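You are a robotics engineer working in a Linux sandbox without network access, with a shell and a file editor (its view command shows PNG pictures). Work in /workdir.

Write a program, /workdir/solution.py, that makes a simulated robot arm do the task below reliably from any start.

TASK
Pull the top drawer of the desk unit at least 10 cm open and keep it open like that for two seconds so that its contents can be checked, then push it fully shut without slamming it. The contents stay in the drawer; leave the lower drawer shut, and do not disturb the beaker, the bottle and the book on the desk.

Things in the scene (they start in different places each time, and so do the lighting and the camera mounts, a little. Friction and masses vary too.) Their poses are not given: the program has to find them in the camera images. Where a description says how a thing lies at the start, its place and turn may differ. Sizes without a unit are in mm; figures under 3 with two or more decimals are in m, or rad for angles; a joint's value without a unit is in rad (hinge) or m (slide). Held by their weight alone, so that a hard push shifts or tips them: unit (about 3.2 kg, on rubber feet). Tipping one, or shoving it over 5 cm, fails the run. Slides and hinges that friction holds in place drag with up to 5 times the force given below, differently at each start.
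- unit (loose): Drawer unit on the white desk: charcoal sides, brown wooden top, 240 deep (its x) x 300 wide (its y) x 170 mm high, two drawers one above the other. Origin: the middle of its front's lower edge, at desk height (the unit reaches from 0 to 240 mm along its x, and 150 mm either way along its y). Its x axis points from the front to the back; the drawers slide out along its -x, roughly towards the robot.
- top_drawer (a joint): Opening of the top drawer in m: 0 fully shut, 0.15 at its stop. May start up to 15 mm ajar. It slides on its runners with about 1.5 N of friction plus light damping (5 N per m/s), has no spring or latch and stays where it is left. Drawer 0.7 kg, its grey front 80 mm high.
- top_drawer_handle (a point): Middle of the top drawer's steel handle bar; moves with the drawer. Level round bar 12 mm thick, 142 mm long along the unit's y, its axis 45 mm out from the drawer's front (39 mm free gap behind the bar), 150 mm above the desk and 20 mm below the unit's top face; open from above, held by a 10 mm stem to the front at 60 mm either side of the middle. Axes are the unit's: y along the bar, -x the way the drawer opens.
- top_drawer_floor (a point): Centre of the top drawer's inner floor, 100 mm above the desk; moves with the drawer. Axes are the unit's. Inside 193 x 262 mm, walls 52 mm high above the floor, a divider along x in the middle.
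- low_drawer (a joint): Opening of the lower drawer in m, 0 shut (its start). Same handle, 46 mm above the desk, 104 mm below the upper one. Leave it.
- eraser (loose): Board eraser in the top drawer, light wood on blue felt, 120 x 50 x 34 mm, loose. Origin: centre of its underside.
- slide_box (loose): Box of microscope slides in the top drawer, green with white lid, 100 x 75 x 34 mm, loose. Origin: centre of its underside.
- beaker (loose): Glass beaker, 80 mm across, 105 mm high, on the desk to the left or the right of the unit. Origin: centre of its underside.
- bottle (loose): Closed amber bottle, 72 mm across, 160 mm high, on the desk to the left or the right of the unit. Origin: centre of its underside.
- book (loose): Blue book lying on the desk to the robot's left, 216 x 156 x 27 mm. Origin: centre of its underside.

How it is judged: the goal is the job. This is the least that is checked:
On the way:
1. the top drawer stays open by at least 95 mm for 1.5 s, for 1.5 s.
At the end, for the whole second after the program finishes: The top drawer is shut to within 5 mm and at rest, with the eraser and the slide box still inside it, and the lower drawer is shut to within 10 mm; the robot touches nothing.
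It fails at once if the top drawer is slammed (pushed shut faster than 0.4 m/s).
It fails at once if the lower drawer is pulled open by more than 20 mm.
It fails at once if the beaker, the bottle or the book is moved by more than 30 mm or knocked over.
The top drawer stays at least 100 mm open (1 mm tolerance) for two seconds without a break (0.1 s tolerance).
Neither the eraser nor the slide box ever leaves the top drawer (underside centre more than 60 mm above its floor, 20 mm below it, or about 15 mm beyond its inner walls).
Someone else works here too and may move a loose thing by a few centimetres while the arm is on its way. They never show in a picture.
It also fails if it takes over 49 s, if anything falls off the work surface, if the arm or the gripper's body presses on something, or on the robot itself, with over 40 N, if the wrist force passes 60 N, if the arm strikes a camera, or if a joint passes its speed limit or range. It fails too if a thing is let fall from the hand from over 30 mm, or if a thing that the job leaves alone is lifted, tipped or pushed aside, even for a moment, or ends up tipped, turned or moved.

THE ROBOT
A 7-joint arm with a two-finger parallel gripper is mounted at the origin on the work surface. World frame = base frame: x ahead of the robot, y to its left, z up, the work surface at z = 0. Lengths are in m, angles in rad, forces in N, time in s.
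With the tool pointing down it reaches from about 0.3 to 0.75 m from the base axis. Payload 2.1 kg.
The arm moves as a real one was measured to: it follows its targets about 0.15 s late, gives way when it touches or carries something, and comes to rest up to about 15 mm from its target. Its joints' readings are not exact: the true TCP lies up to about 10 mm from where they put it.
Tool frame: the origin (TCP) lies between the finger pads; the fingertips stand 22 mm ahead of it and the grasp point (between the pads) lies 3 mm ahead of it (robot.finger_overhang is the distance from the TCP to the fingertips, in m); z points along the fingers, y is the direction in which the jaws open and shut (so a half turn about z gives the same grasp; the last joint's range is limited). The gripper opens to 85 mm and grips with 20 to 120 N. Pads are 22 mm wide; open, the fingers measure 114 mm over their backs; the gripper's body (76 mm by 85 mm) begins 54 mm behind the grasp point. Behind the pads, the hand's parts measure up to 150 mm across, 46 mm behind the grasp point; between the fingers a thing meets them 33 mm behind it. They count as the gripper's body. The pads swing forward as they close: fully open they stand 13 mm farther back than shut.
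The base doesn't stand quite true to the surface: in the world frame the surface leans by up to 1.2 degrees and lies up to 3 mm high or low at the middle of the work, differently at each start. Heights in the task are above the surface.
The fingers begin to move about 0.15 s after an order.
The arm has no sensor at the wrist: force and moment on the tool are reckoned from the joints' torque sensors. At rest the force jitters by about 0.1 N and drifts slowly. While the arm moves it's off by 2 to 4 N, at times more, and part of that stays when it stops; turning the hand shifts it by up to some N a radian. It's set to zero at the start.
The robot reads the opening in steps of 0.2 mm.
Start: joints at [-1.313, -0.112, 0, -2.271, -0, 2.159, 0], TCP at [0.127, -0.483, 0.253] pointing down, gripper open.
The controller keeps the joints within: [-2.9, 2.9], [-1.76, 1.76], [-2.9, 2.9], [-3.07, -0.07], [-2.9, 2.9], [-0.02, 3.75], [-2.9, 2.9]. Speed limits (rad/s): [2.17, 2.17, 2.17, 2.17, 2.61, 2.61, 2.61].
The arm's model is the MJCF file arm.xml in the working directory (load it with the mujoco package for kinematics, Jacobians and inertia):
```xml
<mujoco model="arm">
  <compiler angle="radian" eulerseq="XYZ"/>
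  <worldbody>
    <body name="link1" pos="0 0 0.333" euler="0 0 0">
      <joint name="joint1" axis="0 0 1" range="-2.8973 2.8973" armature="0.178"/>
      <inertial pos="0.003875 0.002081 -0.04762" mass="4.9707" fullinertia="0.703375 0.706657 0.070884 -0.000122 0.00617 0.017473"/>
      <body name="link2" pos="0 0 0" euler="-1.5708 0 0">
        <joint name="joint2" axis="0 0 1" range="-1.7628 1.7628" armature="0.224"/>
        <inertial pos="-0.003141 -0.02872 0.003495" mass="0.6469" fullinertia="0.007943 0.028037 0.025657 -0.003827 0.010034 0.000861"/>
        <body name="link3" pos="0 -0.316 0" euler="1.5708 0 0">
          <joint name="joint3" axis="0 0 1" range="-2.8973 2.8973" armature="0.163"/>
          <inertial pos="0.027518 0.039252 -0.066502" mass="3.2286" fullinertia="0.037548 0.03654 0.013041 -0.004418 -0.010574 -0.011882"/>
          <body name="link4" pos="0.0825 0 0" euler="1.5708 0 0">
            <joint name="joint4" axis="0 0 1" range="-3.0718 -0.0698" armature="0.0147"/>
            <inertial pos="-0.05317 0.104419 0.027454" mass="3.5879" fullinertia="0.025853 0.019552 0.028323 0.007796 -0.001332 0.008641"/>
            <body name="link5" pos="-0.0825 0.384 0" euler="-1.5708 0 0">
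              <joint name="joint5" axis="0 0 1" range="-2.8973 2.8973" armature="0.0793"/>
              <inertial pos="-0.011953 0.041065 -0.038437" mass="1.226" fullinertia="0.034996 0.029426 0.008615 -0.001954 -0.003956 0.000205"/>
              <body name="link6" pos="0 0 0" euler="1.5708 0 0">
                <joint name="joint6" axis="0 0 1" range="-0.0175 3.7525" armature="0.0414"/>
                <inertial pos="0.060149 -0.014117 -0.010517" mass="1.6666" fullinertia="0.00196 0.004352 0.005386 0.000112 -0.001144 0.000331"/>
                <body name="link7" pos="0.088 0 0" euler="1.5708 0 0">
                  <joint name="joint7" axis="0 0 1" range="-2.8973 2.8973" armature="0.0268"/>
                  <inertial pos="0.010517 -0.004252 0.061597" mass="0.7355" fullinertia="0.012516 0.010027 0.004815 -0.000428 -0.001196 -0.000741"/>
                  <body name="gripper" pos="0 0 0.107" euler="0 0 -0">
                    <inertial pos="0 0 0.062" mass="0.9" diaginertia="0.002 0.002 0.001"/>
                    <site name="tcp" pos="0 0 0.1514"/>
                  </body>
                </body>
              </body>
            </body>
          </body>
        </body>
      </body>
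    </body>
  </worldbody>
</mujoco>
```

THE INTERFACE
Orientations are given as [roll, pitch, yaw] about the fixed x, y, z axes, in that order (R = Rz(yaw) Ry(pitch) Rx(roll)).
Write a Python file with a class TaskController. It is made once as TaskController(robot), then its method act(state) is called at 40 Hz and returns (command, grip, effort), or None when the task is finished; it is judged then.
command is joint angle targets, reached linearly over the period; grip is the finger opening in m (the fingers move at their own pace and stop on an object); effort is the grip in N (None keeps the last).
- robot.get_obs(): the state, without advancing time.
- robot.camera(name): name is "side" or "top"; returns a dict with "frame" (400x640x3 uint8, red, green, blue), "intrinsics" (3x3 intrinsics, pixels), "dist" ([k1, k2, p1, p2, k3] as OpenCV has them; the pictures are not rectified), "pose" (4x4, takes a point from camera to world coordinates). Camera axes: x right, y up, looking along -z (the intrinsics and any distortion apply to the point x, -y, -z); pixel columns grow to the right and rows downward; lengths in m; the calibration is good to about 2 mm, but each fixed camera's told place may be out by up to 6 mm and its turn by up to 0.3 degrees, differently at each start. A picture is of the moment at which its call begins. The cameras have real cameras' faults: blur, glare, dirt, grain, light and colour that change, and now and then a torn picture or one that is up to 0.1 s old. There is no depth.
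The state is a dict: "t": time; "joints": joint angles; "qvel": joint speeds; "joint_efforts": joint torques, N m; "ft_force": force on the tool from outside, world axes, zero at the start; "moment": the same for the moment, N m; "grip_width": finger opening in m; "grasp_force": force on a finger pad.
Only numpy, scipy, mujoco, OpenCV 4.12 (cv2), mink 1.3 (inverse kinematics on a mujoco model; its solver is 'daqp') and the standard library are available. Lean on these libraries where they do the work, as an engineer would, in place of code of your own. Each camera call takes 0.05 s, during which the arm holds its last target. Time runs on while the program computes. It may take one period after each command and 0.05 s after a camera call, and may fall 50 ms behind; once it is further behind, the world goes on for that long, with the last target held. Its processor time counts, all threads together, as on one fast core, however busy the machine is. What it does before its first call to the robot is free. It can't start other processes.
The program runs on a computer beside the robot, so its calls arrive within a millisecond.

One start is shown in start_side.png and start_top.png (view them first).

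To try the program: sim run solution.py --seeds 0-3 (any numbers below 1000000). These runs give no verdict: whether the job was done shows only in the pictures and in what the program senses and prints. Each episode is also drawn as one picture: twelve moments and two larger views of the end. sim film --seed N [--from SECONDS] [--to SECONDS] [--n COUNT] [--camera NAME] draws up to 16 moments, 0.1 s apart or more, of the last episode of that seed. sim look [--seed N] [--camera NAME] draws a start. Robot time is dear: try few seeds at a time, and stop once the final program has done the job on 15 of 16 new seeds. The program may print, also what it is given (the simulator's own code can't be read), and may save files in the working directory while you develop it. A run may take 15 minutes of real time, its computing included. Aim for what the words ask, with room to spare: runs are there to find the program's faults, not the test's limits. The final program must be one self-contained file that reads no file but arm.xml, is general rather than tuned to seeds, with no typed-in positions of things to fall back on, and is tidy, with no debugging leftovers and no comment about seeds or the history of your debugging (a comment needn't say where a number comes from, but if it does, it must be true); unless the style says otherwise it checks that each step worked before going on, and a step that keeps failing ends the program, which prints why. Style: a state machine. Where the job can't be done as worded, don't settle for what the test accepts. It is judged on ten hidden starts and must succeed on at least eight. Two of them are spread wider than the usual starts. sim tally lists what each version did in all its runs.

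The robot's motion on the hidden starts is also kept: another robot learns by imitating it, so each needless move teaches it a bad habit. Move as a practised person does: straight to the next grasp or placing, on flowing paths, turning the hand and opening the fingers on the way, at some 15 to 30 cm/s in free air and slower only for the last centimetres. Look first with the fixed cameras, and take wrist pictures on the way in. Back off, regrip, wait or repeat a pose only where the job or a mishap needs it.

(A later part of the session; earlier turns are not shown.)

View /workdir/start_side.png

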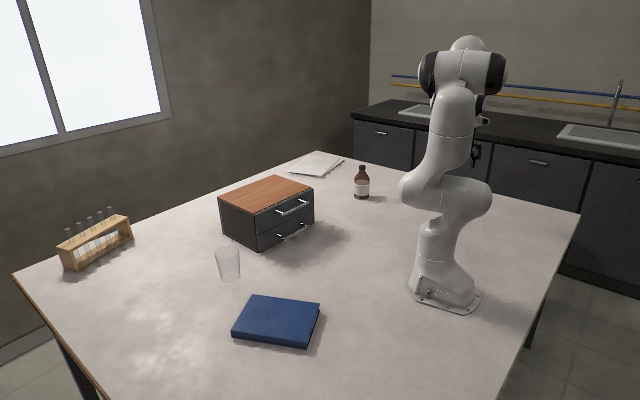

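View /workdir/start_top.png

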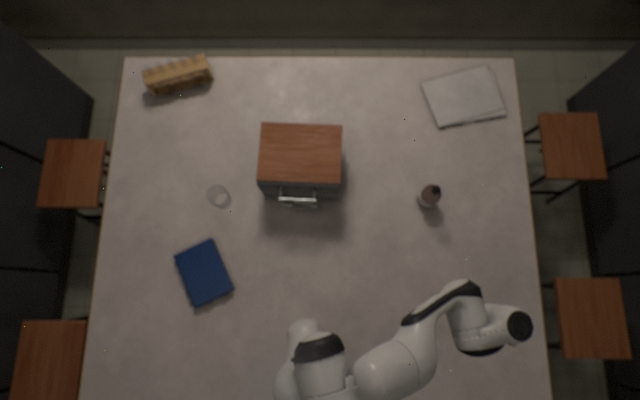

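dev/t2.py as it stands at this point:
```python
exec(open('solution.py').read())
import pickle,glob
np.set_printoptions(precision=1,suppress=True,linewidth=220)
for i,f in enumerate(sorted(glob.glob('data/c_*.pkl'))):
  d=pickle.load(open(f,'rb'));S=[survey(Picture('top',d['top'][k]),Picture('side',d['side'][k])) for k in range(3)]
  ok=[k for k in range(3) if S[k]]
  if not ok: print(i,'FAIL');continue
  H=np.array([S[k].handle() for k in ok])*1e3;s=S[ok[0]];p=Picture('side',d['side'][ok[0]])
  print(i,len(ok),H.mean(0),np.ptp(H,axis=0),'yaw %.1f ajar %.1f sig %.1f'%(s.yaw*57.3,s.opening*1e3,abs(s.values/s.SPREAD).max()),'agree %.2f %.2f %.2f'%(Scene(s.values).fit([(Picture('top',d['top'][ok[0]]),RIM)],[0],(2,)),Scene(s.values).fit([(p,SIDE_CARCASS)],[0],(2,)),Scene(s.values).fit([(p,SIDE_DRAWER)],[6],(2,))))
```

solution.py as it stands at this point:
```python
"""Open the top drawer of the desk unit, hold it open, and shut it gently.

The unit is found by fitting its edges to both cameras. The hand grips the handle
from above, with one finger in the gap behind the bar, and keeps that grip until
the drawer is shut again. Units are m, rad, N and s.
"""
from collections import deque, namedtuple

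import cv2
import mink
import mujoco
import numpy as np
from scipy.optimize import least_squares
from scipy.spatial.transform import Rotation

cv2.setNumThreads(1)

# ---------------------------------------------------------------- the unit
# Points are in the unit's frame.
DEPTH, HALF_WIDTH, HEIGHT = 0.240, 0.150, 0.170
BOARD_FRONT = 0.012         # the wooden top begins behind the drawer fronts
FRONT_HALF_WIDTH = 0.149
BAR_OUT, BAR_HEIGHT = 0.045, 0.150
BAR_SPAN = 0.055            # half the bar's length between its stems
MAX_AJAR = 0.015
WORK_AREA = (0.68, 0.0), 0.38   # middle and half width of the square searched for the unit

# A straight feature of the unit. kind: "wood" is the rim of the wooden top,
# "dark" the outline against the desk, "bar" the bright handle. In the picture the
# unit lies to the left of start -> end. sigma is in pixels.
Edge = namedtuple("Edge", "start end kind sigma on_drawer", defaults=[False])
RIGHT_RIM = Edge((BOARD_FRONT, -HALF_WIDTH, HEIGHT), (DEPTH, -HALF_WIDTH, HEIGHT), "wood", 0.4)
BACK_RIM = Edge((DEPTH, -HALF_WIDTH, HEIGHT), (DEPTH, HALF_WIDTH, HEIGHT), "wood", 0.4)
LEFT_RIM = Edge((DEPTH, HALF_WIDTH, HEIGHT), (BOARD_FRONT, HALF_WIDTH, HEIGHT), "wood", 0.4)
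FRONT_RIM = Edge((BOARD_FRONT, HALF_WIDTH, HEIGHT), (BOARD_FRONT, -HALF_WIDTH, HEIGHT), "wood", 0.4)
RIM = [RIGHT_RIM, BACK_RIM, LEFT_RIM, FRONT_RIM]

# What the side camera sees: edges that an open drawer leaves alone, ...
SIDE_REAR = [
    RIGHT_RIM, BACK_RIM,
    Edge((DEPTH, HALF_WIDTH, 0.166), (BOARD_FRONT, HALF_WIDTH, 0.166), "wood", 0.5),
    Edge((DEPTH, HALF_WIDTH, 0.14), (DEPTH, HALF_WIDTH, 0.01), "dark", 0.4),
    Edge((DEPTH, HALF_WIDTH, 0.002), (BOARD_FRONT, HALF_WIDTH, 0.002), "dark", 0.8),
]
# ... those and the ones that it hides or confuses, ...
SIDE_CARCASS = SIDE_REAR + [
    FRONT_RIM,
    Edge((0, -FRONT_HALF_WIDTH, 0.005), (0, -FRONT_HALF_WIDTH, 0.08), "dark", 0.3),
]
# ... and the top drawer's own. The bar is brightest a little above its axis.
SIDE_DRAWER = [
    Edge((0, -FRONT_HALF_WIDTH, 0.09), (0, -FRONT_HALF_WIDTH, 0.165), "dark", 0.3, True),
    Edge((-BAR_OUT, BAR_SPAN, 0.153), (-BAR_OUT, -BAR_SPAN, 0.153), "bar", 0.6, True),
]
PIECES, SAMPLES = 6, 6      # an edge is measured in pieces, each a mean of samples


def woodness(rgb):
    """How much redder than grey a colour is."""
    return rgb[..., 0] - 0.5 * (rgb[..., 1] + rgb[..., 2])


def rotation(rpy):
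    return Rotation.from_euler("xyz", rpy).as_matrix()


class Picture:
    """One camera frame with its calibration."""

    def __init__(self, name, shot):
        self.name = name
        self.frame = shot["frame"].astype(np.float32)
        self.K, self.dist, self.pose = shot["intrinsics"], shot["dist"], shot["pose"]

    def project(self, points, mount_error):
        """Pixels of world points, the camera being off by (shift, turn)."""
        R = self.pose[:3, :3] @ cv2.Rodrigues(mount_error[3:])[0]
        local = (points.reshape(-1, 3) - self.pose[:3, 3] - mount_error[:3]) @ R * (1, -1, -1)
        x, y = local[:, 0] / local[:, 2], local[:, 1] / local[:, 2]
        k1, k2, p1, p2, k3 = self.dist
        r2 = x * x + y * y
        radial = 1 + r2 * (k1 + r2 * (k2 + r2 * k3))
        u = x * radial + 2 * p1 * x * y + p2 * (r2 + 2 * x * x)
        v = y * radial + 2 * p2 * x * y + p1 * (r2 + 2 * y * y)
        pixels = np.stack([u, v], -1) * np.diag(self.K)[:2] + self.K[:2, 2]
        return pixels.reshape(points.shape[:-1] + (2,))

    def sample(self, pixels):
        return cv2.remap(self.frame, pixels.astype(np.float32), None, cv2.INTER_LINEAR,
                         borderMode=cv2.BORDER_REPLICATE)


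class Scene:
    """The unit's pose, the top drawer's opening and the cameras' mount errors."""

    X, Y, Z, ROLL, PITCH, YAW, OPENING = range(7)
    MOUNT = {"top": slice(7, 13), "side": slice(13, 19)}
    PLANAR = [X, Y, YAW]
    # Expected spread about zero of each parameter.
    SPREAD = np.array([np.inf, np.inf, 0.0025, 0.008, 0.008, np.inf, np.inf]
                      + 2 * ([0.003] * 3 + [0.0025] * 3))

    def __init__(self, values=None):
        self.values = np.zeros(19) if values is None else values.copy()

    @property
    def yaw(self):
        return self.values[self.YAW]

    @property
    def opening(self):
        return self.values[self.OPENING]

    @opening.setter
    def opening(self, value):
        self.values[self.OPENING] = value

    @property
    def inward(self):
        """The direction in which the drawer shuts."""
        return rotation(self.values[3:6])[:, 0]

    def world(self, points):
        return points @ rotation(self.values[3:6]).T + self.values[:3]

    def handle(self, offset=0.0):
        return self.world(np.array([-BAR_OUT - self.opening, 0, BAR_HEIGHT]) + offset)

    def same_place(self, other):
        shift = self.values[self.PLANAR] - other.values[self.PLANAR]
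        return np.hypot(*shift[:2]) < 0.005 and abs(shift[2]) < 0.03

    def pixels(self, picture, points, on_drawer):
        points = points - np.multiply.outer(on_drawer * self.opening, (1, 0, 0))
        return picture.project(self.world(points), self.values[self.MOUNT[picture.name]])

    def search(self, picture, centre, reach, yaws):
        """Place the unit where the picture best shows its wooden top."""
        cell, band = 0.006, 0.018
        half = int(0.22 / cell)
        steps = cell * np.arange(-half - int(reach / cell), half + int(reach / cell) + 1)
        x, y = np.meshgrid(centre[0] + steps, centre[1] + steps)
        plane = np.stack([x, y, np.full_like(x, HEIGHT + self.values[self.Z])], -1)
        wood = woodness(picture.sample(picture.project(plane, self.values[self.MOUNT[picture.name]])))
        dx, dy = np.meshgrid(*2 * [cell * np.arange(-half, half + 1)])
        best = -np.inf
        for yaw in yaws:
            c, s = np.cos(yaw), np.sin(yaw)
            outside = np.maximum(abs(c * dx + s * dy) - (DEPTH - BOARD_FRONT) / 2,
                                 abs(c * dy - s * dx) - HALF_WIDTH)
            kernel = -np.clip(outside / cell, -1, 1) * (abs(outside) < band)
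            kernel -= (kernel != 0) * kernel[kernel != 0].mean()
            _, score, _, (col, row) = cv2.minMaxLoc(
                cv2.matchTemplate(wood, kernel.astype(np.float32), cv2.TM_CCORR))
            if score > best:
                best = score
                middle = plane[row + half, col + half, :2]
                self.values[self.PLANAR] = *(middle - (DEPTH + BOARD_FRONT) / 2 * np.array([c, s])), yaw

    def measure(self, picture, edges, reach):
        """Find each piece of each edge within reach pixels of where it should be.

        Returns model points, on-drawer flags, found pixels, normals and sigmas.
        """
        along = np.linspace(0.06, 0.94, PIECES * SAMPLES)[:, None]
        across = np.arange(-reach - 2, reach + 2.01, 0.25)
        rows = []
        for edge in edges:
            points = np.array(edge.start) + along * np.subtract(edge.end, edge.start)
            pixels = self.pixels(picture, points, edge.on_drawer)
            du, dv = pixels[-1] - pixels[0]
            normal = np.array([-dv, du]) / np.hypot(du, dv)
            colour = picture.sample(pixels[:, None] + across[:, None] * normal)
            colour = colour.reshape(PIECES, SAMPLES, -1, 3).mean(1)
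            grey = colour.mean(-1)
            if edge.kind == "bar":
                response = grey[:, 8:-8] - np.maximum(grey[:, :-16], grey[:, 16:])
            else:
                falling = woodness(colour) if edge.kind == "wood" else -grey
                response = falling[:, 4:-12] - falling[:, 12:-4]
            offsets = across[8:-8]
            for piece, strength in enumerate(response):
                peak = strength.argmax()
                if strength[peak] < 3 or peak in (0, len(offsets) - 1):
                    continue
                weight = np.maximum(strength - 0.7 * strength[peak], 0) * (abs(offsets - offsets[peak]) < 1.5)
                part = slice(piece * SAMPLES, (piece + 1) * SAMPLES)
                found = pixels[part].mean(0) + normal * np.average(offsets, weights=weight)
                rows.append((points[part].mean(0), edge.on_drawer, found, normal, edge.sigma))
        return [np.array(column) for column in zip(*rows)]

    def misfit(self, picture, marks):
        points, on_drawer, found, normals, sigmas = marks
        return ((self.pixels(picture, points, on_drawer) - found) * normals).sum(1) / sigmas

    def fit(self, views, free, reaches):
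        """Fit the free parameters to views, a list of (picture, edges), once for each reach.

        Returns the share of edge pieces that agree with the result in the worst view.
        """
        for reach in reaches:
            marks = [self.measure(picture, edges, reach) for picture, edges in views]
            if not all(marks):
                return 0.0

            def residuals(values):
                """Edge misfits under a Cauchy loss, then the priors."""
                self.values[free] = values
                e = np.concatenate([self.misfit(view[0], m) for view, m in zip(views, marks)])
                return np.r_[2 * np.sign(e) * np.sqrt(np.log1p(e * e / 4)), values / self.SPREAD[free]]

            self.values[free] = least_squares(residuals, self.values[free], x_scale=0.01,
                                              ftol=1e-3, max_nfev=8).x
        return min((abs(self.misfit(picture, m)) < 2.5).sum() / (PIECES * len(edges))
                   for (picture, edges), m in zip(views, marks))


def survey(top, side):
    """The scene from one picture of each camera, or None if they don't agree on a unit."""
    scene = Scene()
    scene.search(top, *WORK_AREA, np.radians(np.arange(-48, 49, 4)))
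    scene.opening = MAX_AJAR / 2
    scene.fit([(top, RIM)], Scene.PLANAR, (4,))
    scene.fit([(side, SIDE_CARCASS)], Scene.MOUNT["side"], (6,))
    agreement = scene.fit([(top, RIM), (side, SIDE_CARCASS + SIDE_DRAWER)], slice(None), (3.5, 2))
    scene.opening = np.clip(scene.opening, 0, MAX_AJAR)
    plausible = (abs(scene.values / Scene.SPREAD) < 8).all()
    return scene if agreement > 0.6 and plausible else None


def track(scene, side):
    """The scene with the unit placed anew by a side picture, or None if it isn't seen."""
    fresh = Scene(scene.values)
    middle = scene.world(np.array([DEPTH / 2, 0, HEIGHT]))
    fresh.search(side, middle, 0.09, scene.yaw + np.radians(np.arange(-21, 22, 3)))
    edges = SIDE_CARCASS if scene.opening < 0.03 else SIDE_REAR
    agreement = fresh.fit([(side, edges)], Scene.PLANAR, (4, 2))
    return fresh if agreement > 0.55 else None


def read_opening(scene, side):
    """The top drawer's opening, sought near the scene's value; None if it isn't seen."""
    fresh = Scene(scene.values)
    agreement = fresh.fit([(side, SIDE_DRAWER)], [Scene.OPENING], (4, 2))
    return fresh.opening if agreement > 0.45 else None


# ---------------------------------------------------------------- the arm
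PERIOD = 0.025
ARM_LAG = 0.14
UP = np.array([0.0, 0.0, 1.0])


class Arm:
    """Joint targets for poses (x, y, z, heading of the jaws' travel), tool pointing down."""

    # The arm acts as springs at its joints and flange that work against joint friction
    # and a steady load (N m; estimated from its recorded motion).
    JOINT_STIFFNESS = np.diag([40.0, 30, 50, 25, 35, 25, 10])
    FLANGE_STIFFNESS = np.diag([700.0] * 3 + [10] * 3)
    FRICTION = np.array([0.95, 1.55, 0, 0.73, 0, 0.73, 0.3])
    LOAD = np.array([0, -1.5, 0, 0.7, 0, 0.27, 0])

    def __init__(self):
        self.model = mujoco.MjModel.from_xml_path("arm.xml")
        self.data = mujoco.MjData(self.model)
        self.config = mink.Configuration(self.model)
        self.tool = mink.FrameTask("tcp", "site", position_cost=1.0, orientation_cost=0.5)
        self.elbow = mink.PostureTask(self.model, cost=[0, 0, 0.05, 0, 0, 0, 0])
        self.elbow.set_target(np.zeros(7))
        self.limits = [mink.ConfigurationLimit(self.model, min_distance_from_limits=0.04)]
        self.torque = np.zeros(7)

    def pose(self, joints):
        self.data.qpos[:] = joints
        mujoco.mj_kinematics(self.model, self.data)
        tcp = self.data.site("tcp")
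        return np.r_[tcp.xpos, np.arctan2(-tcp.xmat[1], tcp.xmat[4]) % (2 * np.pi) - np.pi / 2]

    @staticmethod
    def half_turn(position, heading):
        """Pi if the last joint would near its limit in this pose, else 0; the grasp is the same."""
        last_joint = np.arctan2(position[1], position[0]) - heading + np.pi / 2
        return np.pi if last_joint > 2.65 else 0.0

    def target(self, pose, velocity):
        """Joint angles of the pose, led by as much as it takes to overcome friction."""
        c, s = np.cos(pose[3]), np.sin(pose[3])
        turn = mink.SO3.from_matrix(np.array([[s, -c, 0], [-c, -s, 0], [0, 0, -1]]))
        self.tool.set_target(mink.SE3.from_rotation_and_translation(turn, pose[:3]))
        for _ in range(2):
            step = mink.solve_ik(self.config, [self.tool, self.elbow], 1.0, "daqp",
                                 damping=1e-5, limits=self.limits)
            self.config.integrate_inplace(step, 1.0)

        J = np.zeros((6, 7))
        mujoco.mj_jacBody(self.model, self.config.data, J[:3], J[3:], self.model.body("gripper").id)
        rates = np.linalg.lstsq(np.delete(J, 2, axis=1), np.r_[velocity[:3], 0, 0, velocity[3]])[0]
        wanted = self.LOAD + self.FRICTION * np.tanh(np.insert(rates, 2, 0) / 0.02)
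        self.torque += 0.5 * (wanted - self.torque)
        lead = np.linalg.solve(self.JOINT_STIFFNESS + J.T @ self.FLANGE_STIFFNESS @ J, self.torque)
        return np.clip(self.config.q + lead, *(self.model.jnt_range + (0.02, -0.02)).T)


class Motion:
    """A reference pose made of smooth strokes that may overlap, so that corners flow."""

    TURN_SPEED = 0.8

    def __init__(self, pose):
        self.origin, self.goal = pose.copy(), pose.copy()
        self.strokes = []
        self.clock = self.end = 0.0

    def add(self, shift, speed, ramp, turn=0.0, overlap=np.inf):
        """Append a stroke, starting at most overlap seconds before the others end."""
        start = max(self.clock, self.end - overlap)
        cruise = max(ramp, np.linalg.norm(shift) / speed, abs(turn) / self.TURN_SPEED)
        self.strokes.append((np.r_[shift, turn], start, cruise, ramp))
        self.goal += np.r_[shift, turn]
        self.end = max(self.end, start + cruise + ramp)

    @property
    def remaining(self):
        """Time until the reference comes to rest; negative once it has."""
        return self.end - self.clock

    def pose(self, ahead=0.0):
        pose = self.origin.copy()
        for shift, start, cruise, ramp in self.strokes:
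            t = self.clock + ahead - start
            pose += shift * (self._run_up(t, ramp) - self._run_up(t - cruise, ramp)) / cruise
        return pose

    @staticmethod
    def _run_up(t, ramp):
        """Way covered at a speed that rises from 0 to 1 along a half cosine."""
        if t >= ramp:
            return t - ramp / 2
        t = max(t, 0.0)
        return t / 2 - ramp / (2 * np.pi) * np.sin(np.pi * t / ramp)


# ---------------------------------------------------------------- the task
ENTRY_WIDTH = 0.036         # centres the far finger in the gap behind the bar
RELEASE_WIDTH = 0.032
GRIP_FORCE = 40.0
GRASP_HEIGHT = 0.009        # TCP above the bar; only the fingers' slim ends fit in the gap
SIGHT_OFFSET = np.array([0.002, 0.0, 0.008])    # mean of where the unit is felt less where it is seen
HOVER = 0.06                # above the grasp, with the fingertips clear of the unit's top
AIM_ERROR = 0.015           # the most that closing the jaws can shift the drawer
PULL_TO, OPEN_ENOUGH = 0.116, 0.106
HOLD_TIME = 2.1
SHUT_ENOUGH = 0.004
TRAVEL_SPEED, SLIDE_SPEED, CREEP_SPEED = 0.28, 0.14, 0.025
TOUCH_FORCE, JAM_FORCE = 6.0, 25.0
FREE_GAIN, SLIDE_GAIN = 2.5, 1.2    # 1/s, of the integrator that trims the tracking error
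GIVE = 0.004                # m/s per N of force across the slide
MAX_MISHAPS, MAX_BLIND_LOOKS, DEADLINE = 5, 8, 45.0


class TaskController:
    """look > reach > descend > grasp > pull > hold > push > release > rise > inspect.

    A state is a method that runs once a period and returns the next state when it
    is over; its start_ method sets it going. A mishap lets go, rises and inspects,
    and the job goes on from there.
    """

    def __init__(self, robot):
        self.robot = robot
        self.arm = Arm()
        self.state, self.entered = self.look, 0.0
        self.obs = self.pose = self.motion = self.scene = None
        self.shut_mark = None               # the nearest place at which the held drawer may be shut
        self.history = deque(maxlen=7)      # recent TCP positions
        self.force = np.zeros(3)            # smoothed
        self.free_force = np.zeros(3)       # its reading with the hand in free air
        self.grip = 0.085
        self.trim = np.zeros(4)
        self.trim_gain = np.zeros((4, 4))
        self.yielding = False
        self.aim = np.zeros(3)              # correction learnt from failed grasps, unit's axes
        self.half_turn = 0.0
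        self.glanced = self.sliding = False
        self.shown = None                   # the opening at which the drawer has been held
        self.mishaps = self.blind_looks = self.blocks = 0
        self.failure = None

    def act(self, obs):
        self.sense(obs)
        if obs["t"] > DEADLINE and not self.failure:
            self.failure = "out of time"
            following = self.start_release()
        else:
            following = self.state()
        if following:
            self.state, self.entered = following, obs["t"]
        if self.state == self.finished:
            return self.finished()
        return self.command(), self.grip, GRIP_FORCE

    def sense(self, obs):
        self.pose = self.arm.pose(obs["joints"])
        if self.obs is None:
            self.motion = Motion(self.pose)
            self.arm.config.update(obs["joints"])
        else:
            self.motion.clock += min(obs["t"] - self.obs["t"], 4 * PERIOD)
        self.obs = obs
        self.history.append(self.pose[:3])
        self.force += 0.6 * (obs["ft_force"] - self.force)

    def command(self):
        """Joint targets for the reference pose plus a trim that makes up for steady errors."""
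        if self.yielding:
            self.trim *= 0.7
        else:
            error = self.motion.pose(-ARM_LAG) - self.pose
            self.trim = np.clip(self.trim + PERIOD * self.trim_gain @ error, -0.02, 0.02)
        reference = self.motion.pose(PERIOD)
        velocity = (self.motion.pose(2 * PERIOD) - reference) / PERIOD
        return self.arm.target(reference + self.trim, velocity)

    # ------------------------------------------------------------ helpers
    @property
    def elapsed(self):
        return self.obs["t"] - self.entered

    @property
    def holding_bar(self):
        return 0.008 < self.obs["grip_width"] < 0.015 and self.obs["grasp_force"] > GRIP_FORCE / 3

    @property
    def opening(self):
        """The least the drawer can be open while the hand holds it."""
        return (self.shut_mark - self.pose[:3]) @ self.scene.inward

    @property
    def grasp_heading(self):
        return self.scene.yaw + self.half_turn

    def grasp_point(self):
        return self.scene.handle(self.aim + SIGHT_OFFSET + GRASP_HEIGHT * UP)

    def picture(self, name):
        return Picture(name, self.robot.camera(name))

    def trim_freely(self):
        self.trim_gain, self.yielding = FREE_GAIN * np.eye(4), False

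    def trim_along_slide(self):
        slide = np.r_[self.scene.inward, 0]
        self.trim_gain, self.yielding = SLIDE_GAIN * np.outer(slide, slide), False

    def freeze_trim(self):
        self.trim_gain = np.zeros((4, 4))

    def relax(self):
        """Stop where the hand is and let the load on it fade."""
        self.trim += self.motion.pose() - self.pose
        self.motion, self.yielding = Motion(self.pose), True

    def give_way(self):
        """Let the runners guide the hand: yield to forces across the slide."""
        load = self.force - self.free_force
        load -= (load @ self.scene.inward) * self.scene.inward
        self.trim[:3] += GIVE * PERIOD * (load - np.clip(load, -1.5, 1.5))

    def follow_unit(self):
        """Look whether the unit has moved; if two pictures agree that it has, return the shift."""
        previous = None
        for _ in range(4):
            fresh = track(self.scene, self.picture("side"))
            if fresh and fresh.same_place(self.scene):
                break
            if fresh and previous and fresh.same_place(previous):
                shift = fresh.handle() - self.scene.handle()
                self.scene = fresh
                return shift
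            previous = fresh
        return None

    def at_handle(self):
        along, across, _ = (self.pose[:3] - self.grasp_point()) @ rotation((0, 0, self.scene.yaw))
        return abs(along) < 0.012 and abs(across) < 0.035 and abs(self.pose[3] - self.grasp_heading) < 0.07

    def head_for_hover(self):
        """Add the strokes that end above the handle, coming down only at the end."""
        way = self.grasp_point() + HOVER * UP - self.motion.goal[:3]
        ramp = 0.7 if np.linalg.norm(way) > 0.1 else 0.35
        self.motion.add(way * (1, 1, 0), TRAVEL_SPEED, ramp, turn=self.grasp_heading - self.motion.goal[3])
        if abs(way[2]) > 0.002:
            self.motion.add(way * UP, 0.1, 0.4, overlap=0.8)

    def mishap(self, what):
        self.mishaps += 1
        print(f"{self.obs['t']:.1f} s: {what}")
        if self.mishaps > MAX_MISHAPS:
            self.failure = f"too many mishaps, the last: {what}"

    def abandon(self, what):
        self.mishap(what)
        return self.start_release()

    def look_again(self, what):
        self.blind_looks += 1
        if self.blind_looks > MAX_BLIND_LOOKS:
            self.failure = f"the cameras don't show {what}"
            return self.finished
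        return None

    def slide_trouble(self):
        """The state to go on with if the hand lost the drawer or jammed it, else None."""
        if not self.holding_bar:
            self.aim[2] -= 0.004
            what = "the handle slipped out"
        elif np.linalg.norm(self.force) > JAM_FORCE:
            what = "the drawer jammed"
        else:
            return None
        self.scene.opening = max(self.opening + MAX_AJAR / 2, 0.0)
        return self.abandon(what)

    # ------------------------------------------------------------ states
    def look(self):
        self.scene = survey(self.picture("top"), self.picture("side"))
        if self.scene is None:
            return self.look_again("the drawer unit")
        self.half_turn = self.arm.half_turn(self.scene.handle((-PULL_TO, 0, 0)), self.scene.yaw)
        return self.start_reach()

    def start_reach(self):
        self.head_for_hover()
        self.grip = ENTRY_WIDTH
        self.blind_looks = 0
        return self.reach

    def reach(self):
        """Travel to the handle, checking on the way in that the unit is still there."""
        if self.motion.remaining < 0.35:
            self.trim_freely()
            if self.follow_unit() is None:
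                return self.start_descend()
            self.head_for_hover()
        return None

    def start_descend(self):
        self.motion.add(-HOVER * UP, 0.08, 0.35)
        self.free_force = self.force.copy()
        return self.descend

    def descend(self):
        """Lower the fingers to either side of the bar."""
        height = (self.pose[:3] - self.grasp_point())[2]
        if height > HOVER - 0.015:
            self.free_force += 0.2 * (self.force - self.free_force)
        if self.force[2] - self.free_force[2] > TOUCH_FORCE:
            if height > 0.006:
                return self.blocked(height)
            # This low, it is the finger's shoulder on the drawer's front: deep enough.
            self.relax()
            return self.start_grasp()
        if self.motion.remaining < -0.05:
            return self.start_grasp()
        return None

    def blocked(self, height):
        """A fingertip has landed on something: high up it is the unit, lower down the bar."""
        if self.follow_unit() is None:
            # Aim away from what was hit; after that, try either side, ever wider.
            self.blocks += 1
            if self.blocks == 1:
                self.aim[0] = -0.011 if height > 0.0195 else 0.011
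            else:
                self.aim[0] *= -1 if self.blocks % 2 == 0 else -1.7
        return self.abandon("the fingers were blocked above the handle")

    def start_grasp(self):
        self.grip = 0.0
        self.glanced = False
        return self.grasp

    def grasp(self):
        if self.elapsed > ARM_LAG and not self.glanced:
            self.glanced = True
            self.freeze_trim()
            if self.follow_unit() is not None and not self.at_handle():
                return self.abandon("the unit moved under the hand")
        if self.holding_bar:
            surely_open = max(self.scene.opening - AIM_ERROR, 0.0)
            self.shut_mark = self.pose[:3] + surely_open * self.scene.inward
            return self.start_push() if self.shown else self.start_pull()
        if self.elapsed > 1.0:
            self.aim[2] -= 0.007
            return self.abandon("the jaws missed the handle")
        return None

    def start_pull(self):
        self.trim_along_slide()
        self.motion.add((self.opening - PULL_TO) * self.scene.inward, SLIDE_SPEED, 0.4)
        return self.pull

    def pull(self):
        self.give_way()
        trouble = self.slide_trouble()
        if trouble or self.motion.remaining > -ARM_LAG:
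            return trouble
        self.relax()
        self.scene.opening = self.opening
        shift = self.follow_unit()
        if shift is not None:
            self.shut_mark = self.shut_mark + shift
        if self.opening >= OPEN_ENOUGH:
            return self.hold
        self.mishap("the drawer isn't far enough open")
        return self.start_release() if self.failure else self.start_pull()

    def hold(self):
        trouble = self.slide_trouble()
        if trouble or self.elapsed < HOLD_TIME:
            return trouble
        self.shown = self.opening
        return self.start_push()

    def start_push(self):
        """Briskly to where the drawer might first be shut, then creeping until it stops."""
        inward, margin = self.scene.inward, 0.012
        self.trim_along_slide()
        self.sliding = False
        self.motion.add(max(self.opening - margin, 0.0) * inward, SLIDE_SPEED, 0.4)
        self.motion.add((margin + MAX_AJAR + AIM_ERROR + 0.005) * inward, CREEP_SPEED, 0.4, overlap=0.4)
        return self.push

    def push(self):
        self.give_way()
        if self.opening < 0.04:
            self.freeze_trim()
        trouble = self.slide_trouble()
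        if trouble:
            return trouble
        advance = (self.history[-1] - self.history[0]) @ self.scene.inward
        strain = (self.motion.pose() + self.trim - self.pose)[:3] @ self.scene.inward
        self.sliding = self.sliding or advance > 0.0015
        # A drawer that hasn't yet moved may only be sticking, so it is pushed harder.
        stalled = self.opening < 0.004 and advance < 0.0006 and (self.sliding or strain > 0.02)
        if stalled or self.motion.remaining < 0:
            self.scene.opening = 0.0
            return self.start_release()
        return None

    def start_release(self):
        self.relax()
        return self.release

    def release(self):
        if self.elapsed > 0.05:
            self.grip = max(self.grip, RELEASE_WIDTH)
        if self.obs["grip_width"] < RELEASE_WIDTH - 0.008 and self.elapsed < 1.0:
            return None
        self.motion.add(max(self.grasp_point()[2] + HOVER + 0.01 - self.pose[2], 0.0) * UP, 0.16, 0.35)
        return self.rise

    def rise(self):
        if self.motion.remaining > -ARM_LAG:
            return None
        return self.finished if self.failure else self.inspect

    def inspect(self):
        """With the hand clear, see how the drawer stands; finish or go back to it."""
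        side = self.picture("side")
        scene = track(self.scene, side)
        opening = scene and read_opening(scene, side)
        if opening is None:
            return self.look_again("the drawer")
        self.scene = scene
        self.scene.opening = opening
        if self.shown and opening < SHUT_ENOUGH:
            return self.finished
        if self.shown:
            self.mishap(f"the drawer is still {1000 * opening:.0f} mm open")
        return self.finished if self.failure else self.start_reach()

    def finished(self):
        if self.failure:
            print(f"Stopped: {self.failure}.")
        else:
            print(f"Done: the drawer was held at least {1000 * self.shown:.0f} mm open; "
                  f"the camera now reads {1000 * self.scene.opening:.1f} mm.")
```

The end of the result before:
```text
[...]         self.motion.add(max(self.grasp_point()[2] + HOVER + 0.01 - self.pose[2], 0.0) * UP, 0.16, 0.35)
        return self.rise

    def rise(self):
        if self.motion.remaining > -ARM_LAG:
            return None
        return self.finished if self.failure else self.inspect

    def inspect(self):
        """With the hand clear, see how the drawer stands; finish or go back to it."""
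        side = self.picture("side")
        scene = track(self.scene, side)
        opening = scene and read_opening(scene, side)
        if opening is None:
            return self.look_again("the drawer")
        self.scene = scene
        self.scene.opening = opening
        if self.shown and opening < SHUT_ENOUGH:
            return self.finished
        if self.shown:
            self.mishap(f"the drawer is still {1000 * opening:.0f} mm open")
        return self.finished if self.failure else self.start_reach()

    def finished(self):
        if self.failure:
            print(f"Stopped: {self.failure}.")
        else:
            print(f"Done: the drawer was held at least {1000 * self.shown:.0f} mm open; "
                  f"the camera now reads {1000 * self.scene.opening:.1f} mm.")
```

```bash
cd /workdir; python dev/t2.py > /tmp/a; python - <<'E'
s=open('solution.py').read()
def between(a,b,new):
    global s
    i=s.index(a);j=s.index(b,i);s=s[:i]+new+s[j:]
between('        x, y = local[:, 0]','        return pixels.reshape','''        pixels, _ = cv2.projectPoints(local, np.zeros(3), np.zeros(3), self.K, self.dist)
''')
between('    # The arm acts as springs','    JOINT_STIFFNESS','''    # The arm is modelled as springs at its joints and flange that work against joint
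    # friction and a steady load (N m). Joints 3 and 5 stay still in these poses.
''')
open('solution.py','w').write(s)
E
python dev/t2.py > /tmp/b; diff /tmp/a /tmp/b | wc -l
python - <<'E'
exec(open('solution.py').read())
import pickle,glob,time
d=pickle.load(open(sorted(glob.glob('data/c_*.pkl'))[0],'rb'))
for _ in range(2):
    t=time.process_time();p=Picture('side',d['side'][0]);s=survey(Picture('top',d['top'][0]),p);t1=time.process_time();track(s,p);print(t1-t,time.process_time()-t1)
E
sim run solution.py --seeds 2000-2007
```

```text
0
0.09972454799999997 0.01613891600000006
0.04823762799999998 0.016326526999999924
seed 2000: ran (12.35 s)
  peaks (forces smoothed over 0.04 s; joint_speed as a share of its limit): {'wrist_N': 8.93, 'joint_speed': 0.31}
  printed:
    Done: the drawer was held at least 121 mm open; the camera now reads -0.5 mm.
seed 2001: ran (11.75 s)
  peaks (forces smoothed over 0.04 s; joint_speed as a share of its limit): {'wrist_N': 7.77, 'joint_speed': 0.27}
  printed:
    Done: the drawer was held at least 118 mm open; the camera now reads -0.5 mm.
seed 2002: ran (12.87 s)
  peaks (forces smoothed over 0.04 s; joint_speed as a share of its limit): {'wrist_N': 7.18, 'joint_speed': 0.36}
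  printed:
    Done: the drawer was held at least 119 mm open; the camera now reads 1.7 mm.
seed 2003: ran (12.2 s)
  peaks (forces smoothed over 0.04 s; joint_speed as a share of its limit): {'wrist_N': 8.02, 'joint_speed': 0.34}
  printed:
    Done: the drawer was held at least 119 mm open; the camera now reads -1.3 mm.
seed 2004: ran (12.07 s)
  peaks (forces smoothed over 0.04 s; joint_speed as a share of its limit): {'wrist_N': 9.98, 'joint_speed': 0.31}
  printed:
    Done: the drawer was held at least 120 mm open; the camera now reads -0.4 mm.
seed 2005: ran (12.22 s)
  peaks (forces smoothed over 0.04 s; joint_speed as a share of its limit): {'wrist_N': 10.37, 'joint_speed': 0.32}
  printed:
    Done: the drawer was held at least 120 mm open; the camera now reads 1.1 mm.
seed 2006: ran (12.35 s)
  peaks (forces smoothed over 0.04 s; joint_speed as a share of its limit): {'wrist_N': 10.21, 'joint_speed': 0.31}
  printed:
    Done: the drawer was held at least 119 mm open; the camera now reads 1.6 mm.
seed 2007: ran (12.02 s)
  peaks (forces smoothed over 0.04 s; joint_speed as a share of its limit): {'wrist_N': 7.03, 'joint_speed': 0.33}
  printed:
    Done: the drawer was held at least 123 mm open; the camera now reads -0.2 mm.
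seed 2000 drawn, picture: /workdir/pics/film_76_2000.png
seed 2001 drawn, picture: /workdir/pics/film_76_2001.png
seed 2002 drawn, picture: /workdir/pics/film_76_2002.png
seed 2003 drawn, picture: /workdir/pics/film_76_2003.png
seed 2004 drawn, picture: /workdir/pics/film_76_2004.png
seed 2005 drawn, picture: /workdir/pics/film_76_2005.png
seed 2006 drawn, picture: /workdir/pics/film_76_2006.png
seed 2007 drawn, picture: /workdir/pics/film_76_2007.png
8 run
```

```bash
cd /workdir; sim run solution.py --seeds 2008-2015 | grep -v drawn; sim tally | tail -4; python - <<'E'
import cv2,glob,numpy as np
for part,seeds in enumerate((range(2000,2008),range(2008,2016))):
    rows=[]
    for s in seeds:
        im=cv2.imread(sorted(glob.glob(f'pics/film_*_{s}.png'))[-1])
        tile=lambda k:cv2.resize(im[k//4*225+65:k//4*225+190,k%4*300+60:k%4*300+220],(282,220),interpolation=cv2.INTER_CUBIC)
        r=np.hstack([tile(0),tile(4),tile(6),tile(11),cv2.resize(im[675+150:675+370,600+130:600+430],(300,220)),im[675+70:675+350,110:470][::1][:220] if 0 else cv2.resize(im[675+60:675+370,80:500],(298,220))])
        r=np.clip(r*(225/np.percentile(r,97)),0,255).astype(np.uint8);cv2.putText(r,str(s),(3,15),0,.55,(0,255,255),2);rows.append(r)
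    cv2.imwrite(f'pics/final{part}.png',np.vstack(rows))
E
```

View /workdir/pics/final0.png

View /workdir/pics/final1.png

```text
seed 2008: ran (12.47 s)
  peaks (forces smoothed over 0.04 s; joint_speed as a share of its limit): {'wrist_N': 6.94, 'joint_speed': 0.36}
  printed:
    Done: the drawer was held at least 121 mm open; the camera now reads -1.8 mm.
seed 2009: ran (12.45 s)
  peaks (forces smoothed over 0.04 s; joint_speed as a share of its limit): {'wrist_N': 9.42, 'joint_speed': 0.34}
  printed:
    Done: the drawer was held at least 119 mm open; the camera now reads -0.0 mm.
seed 2010: ran (12.35 s)
  peaks (forces smoothed over 0.04 s; joint_speed as a share of its limit): {'wrist_N': 11.19, 'joint_speed': 0.37}
  printed:
    Done: the drawer was held at least 120 mm open; the camera now reads -1.0 mm.
seed 2011: ran (12.0 s)
  peaks (forces smoothed over 0.04 s; joint_speed as a share of its limit): {'wrist_N': 7.87, 'joint_speed': 0.32}
  printed:
    Done: the drawer was held at least 121 mm open; the camera now reads 0.2 mm.
seed 2012: ran (11.97 s)
  peaks (forces smoothed over 0.04 s; joint_speed as a share of its limit): {'wrist_N': 8.91, 'joint_speed': 0.32}
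  printed:
    Done: the drawer was held at least 121 mm open; the camera now reads 0.4 mm.
seed 2013: ran (12.22 s)
  peaks (forces smoothed over 0.04 s; joint_speed as a share of its limit): {'wrist_N': 9.7, 'joint_speed': 0.31}
  printed:
    Done: the drawer was held at least 120 mm open; the camera now reads 0.4 mm.
seed 2014: ran (12.72 s)
  peaks (forces smoothed over 0.04 s; joint_speed as a share of its limit): {'wrist_N': 8.44, 'joint_speed': 0.31}
  printed:
    Done: the drawer was held at least 123 mm open; the camera now reads 0.4 mm.
seed 2015: ran (12.6 s)
  peaks (forces smoothed over 0.04 s; joint_speed as a share of its limit): {'wrist_N': 11.79, 'joint_speed': 0.3}
  printed:
    Done: the drawer was held at least 115 mm open; the camera now reads -1.1 mm.
8 run
version 16, dev/f_early.py: 1 runs, on seeds 1; peak wrist force 6 N, highest fall 0 mm, largest shift of a thing to be left alone 0 mm
version 17, dev/f_early.py: 1 runs, on seeds 1; peak wrist force 8 N, highest fall 0 mm, largest shift of a thing to be left alone 0 mm
version 18, dev/f_wide.py: 2 runs, on seeds 0-1; peak wrist force 11 N, highest fall 0 mm, largest shift of a thing to be left alone 0 mm
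version 19, solution.py as it stands: 16 runs, on seeds 2000-2015; peak wrist force 12 N, highest fall 0 mm, largest shift of a thing to be left alone 0 mm
```

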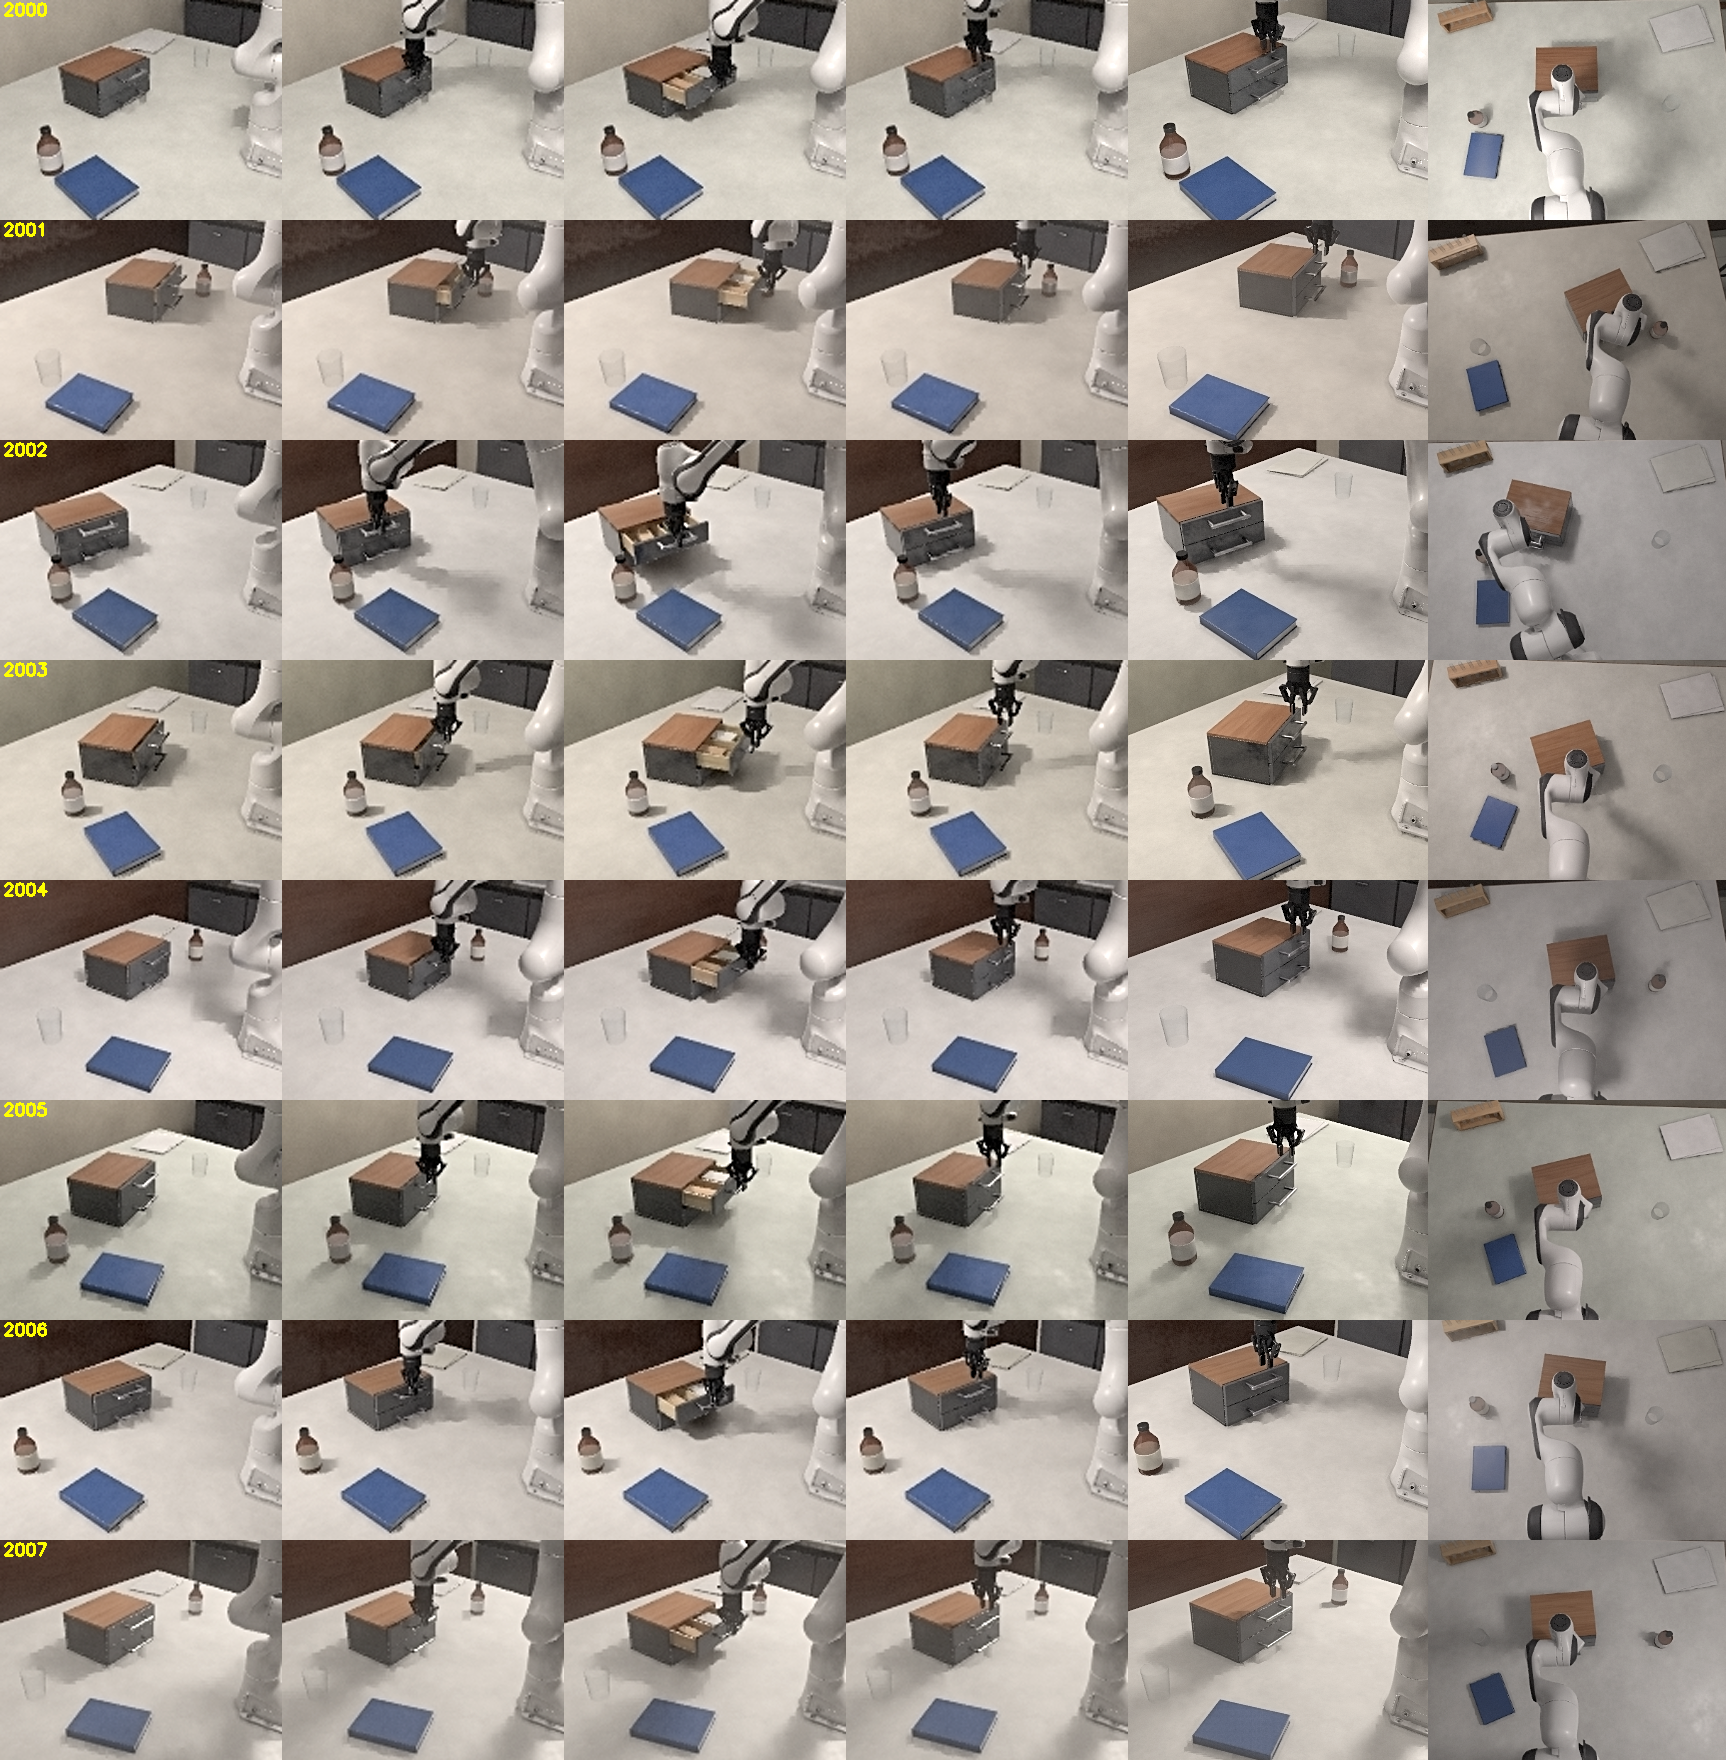

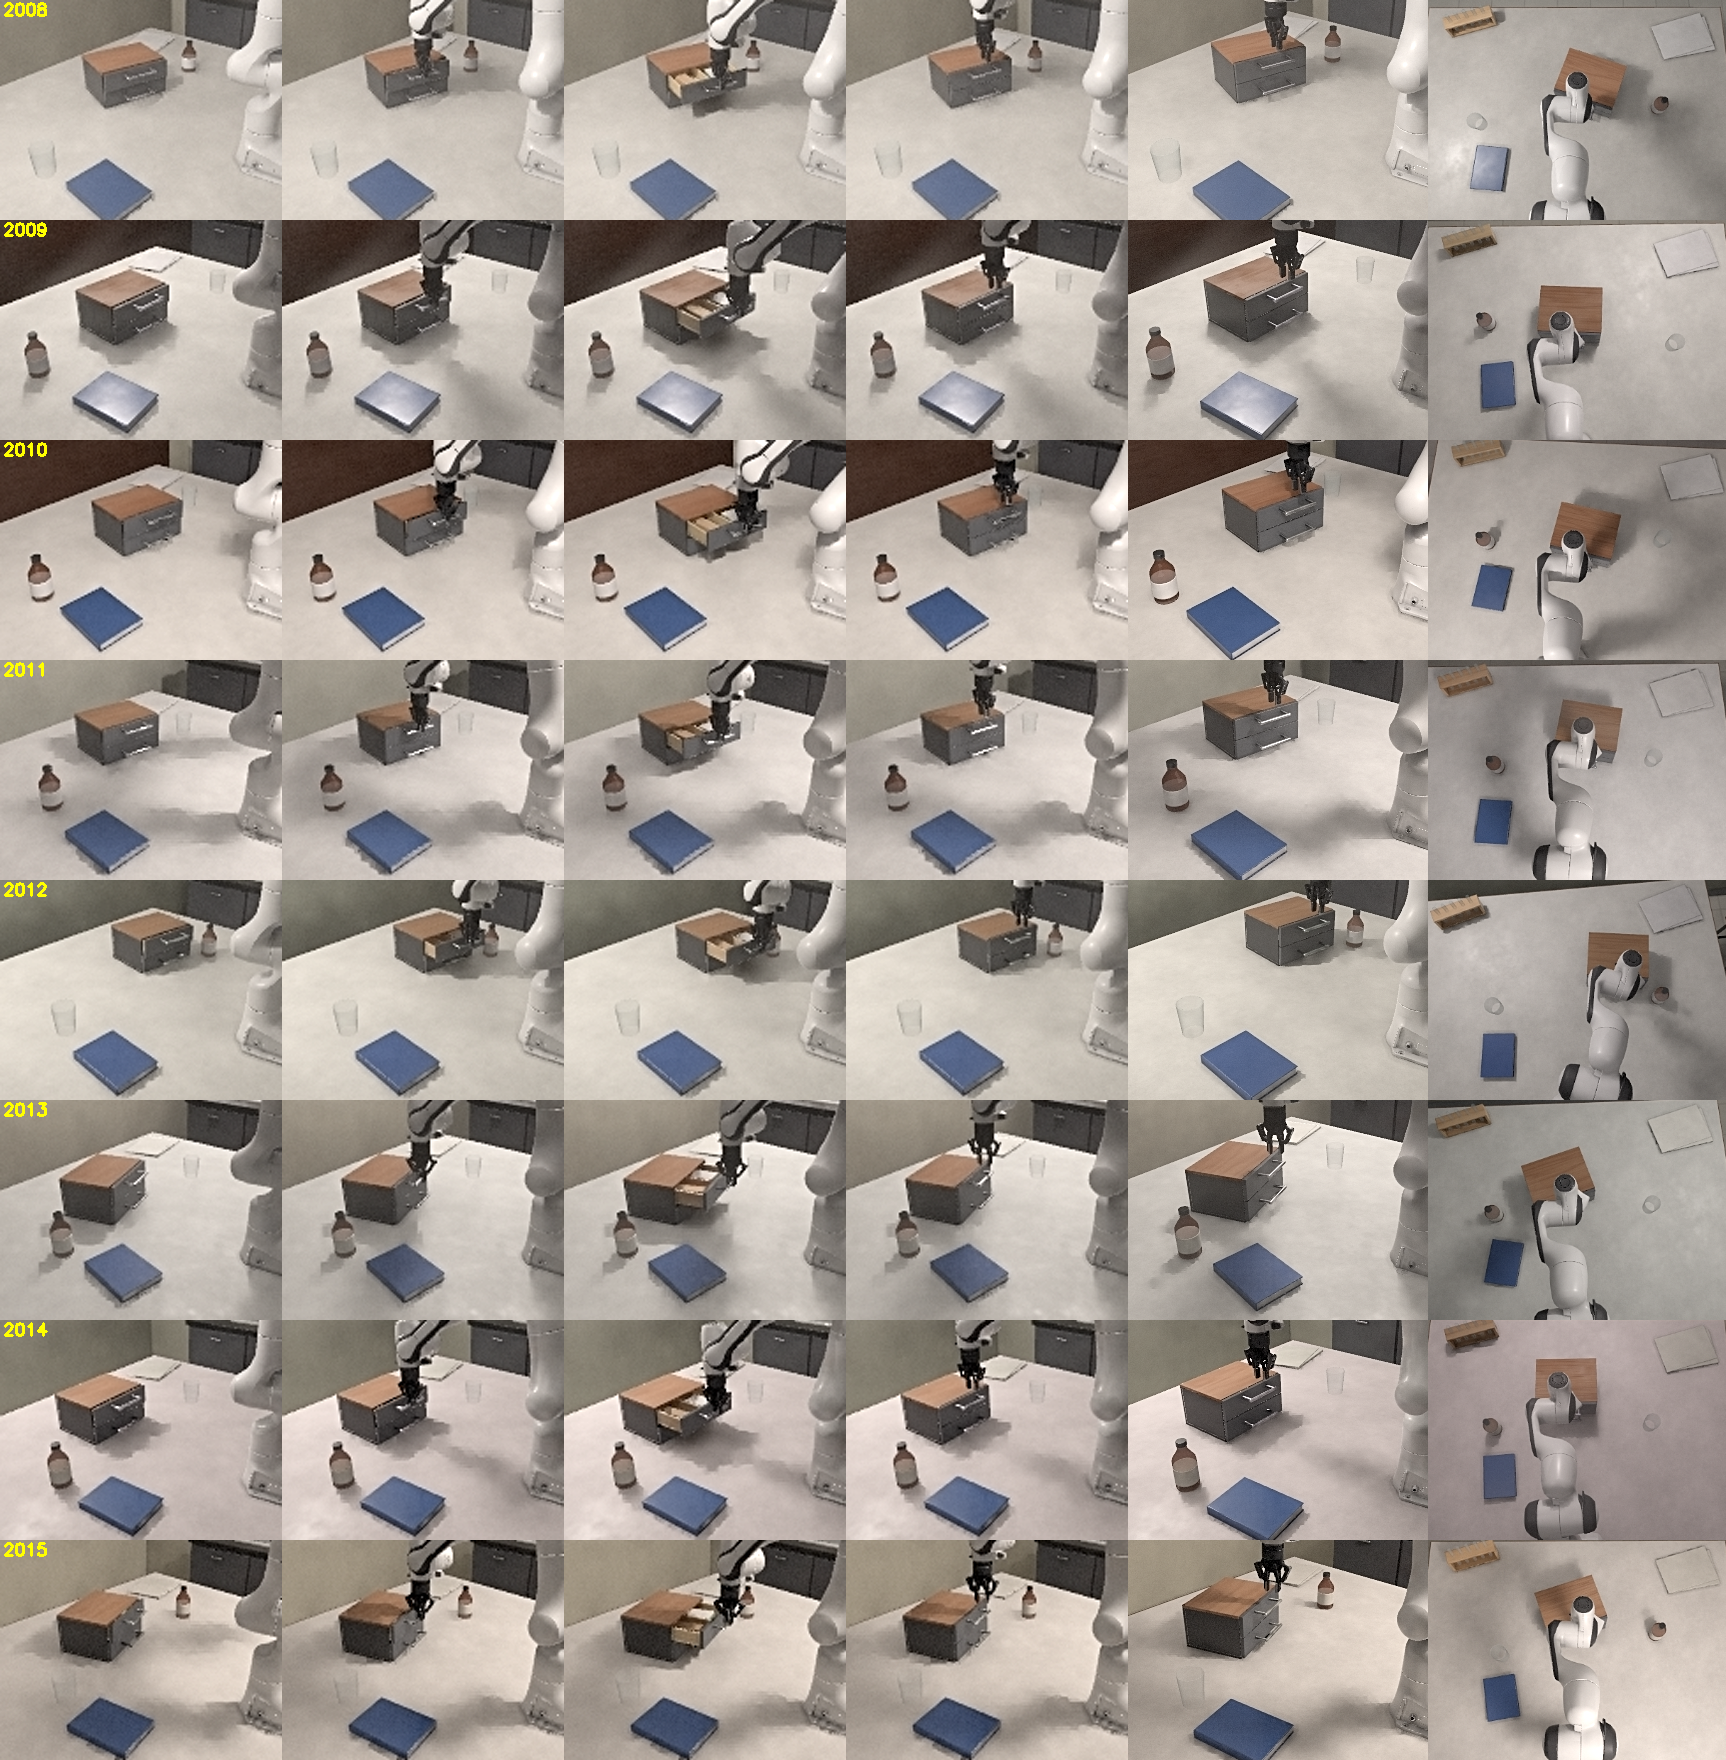

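```bash
cd /workdir; sim tally
```

```text
versions 1-7: 56 runs
version 8, dev/f_xin.py: 1 runs, on seeds 6; peak wrist force 19 N, highest fall 0 mm, largest shift of a thing to be left alone 194 mm
version 9, dev/f_xout.py: 1 runs, on seeds 8; peak wrist force 19 N, highest fall 0 mm, largest shift of a thing to be left alone 330 mm
version 10, dev/f_high.py: 1 runs, on seeds 11; peak wrist force 16 N, highest fall 0 mm, largest shift of a thing to be left alone 171 mm
version 11, dev/f_early.py: 1 runs, on seeds 1; peak wrist force 18 N, highest fall 0 mm, largest shift of a thing to be left alone 234 mm
version 12, dev/f_stale.py: 1 runs, on seeds 3; peak wrist force 6 N, highest fall 0 mm, largest shift of a thing to be left alone 0 mm
version 13, dev/f_xin.py: 1 runs, on seeds 6; peak wrist force 16 N, highest fall 0 mm, largest shift of a thing to be left alone 0 mm
version 14, dev/f_xout.py: 1 runs, on seeds 8; peak wrist force 15 N, highest fall 0 mm, largest shift of a thing to be left alone 0 mm
version 15, dev/f_high.py: 1 runs, on seeds 11; peak wrist force 8 N, highest fall 0 mm, largest shift of a thing to be left alone 0 mm
version 16, dev/f_early.py: 1 runs, on seeds 1; peak wrist force 6 N, highest fall 0 mm, largest shift of a thing to be left alone 0 mm
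version 17, dev/f_early.py: 1 runs, on seeds 1; peak wrist force 8 N, highest fall 0 mm, largest shift of a thing to be left alone 0 mm
version 18, dev/f_wide.py: 2 runs, on seeds 0-1; peak wrist force 11 N, highest fall 0 mm, largest shift of a thing to be left alone 0 mm
version 19, solution.py as it stands: 16 runs, on seeds 2000-2015; peak wrist force 12 N, highest fall 0 mm, largest shift of a thing to be left alone 0 mm
```

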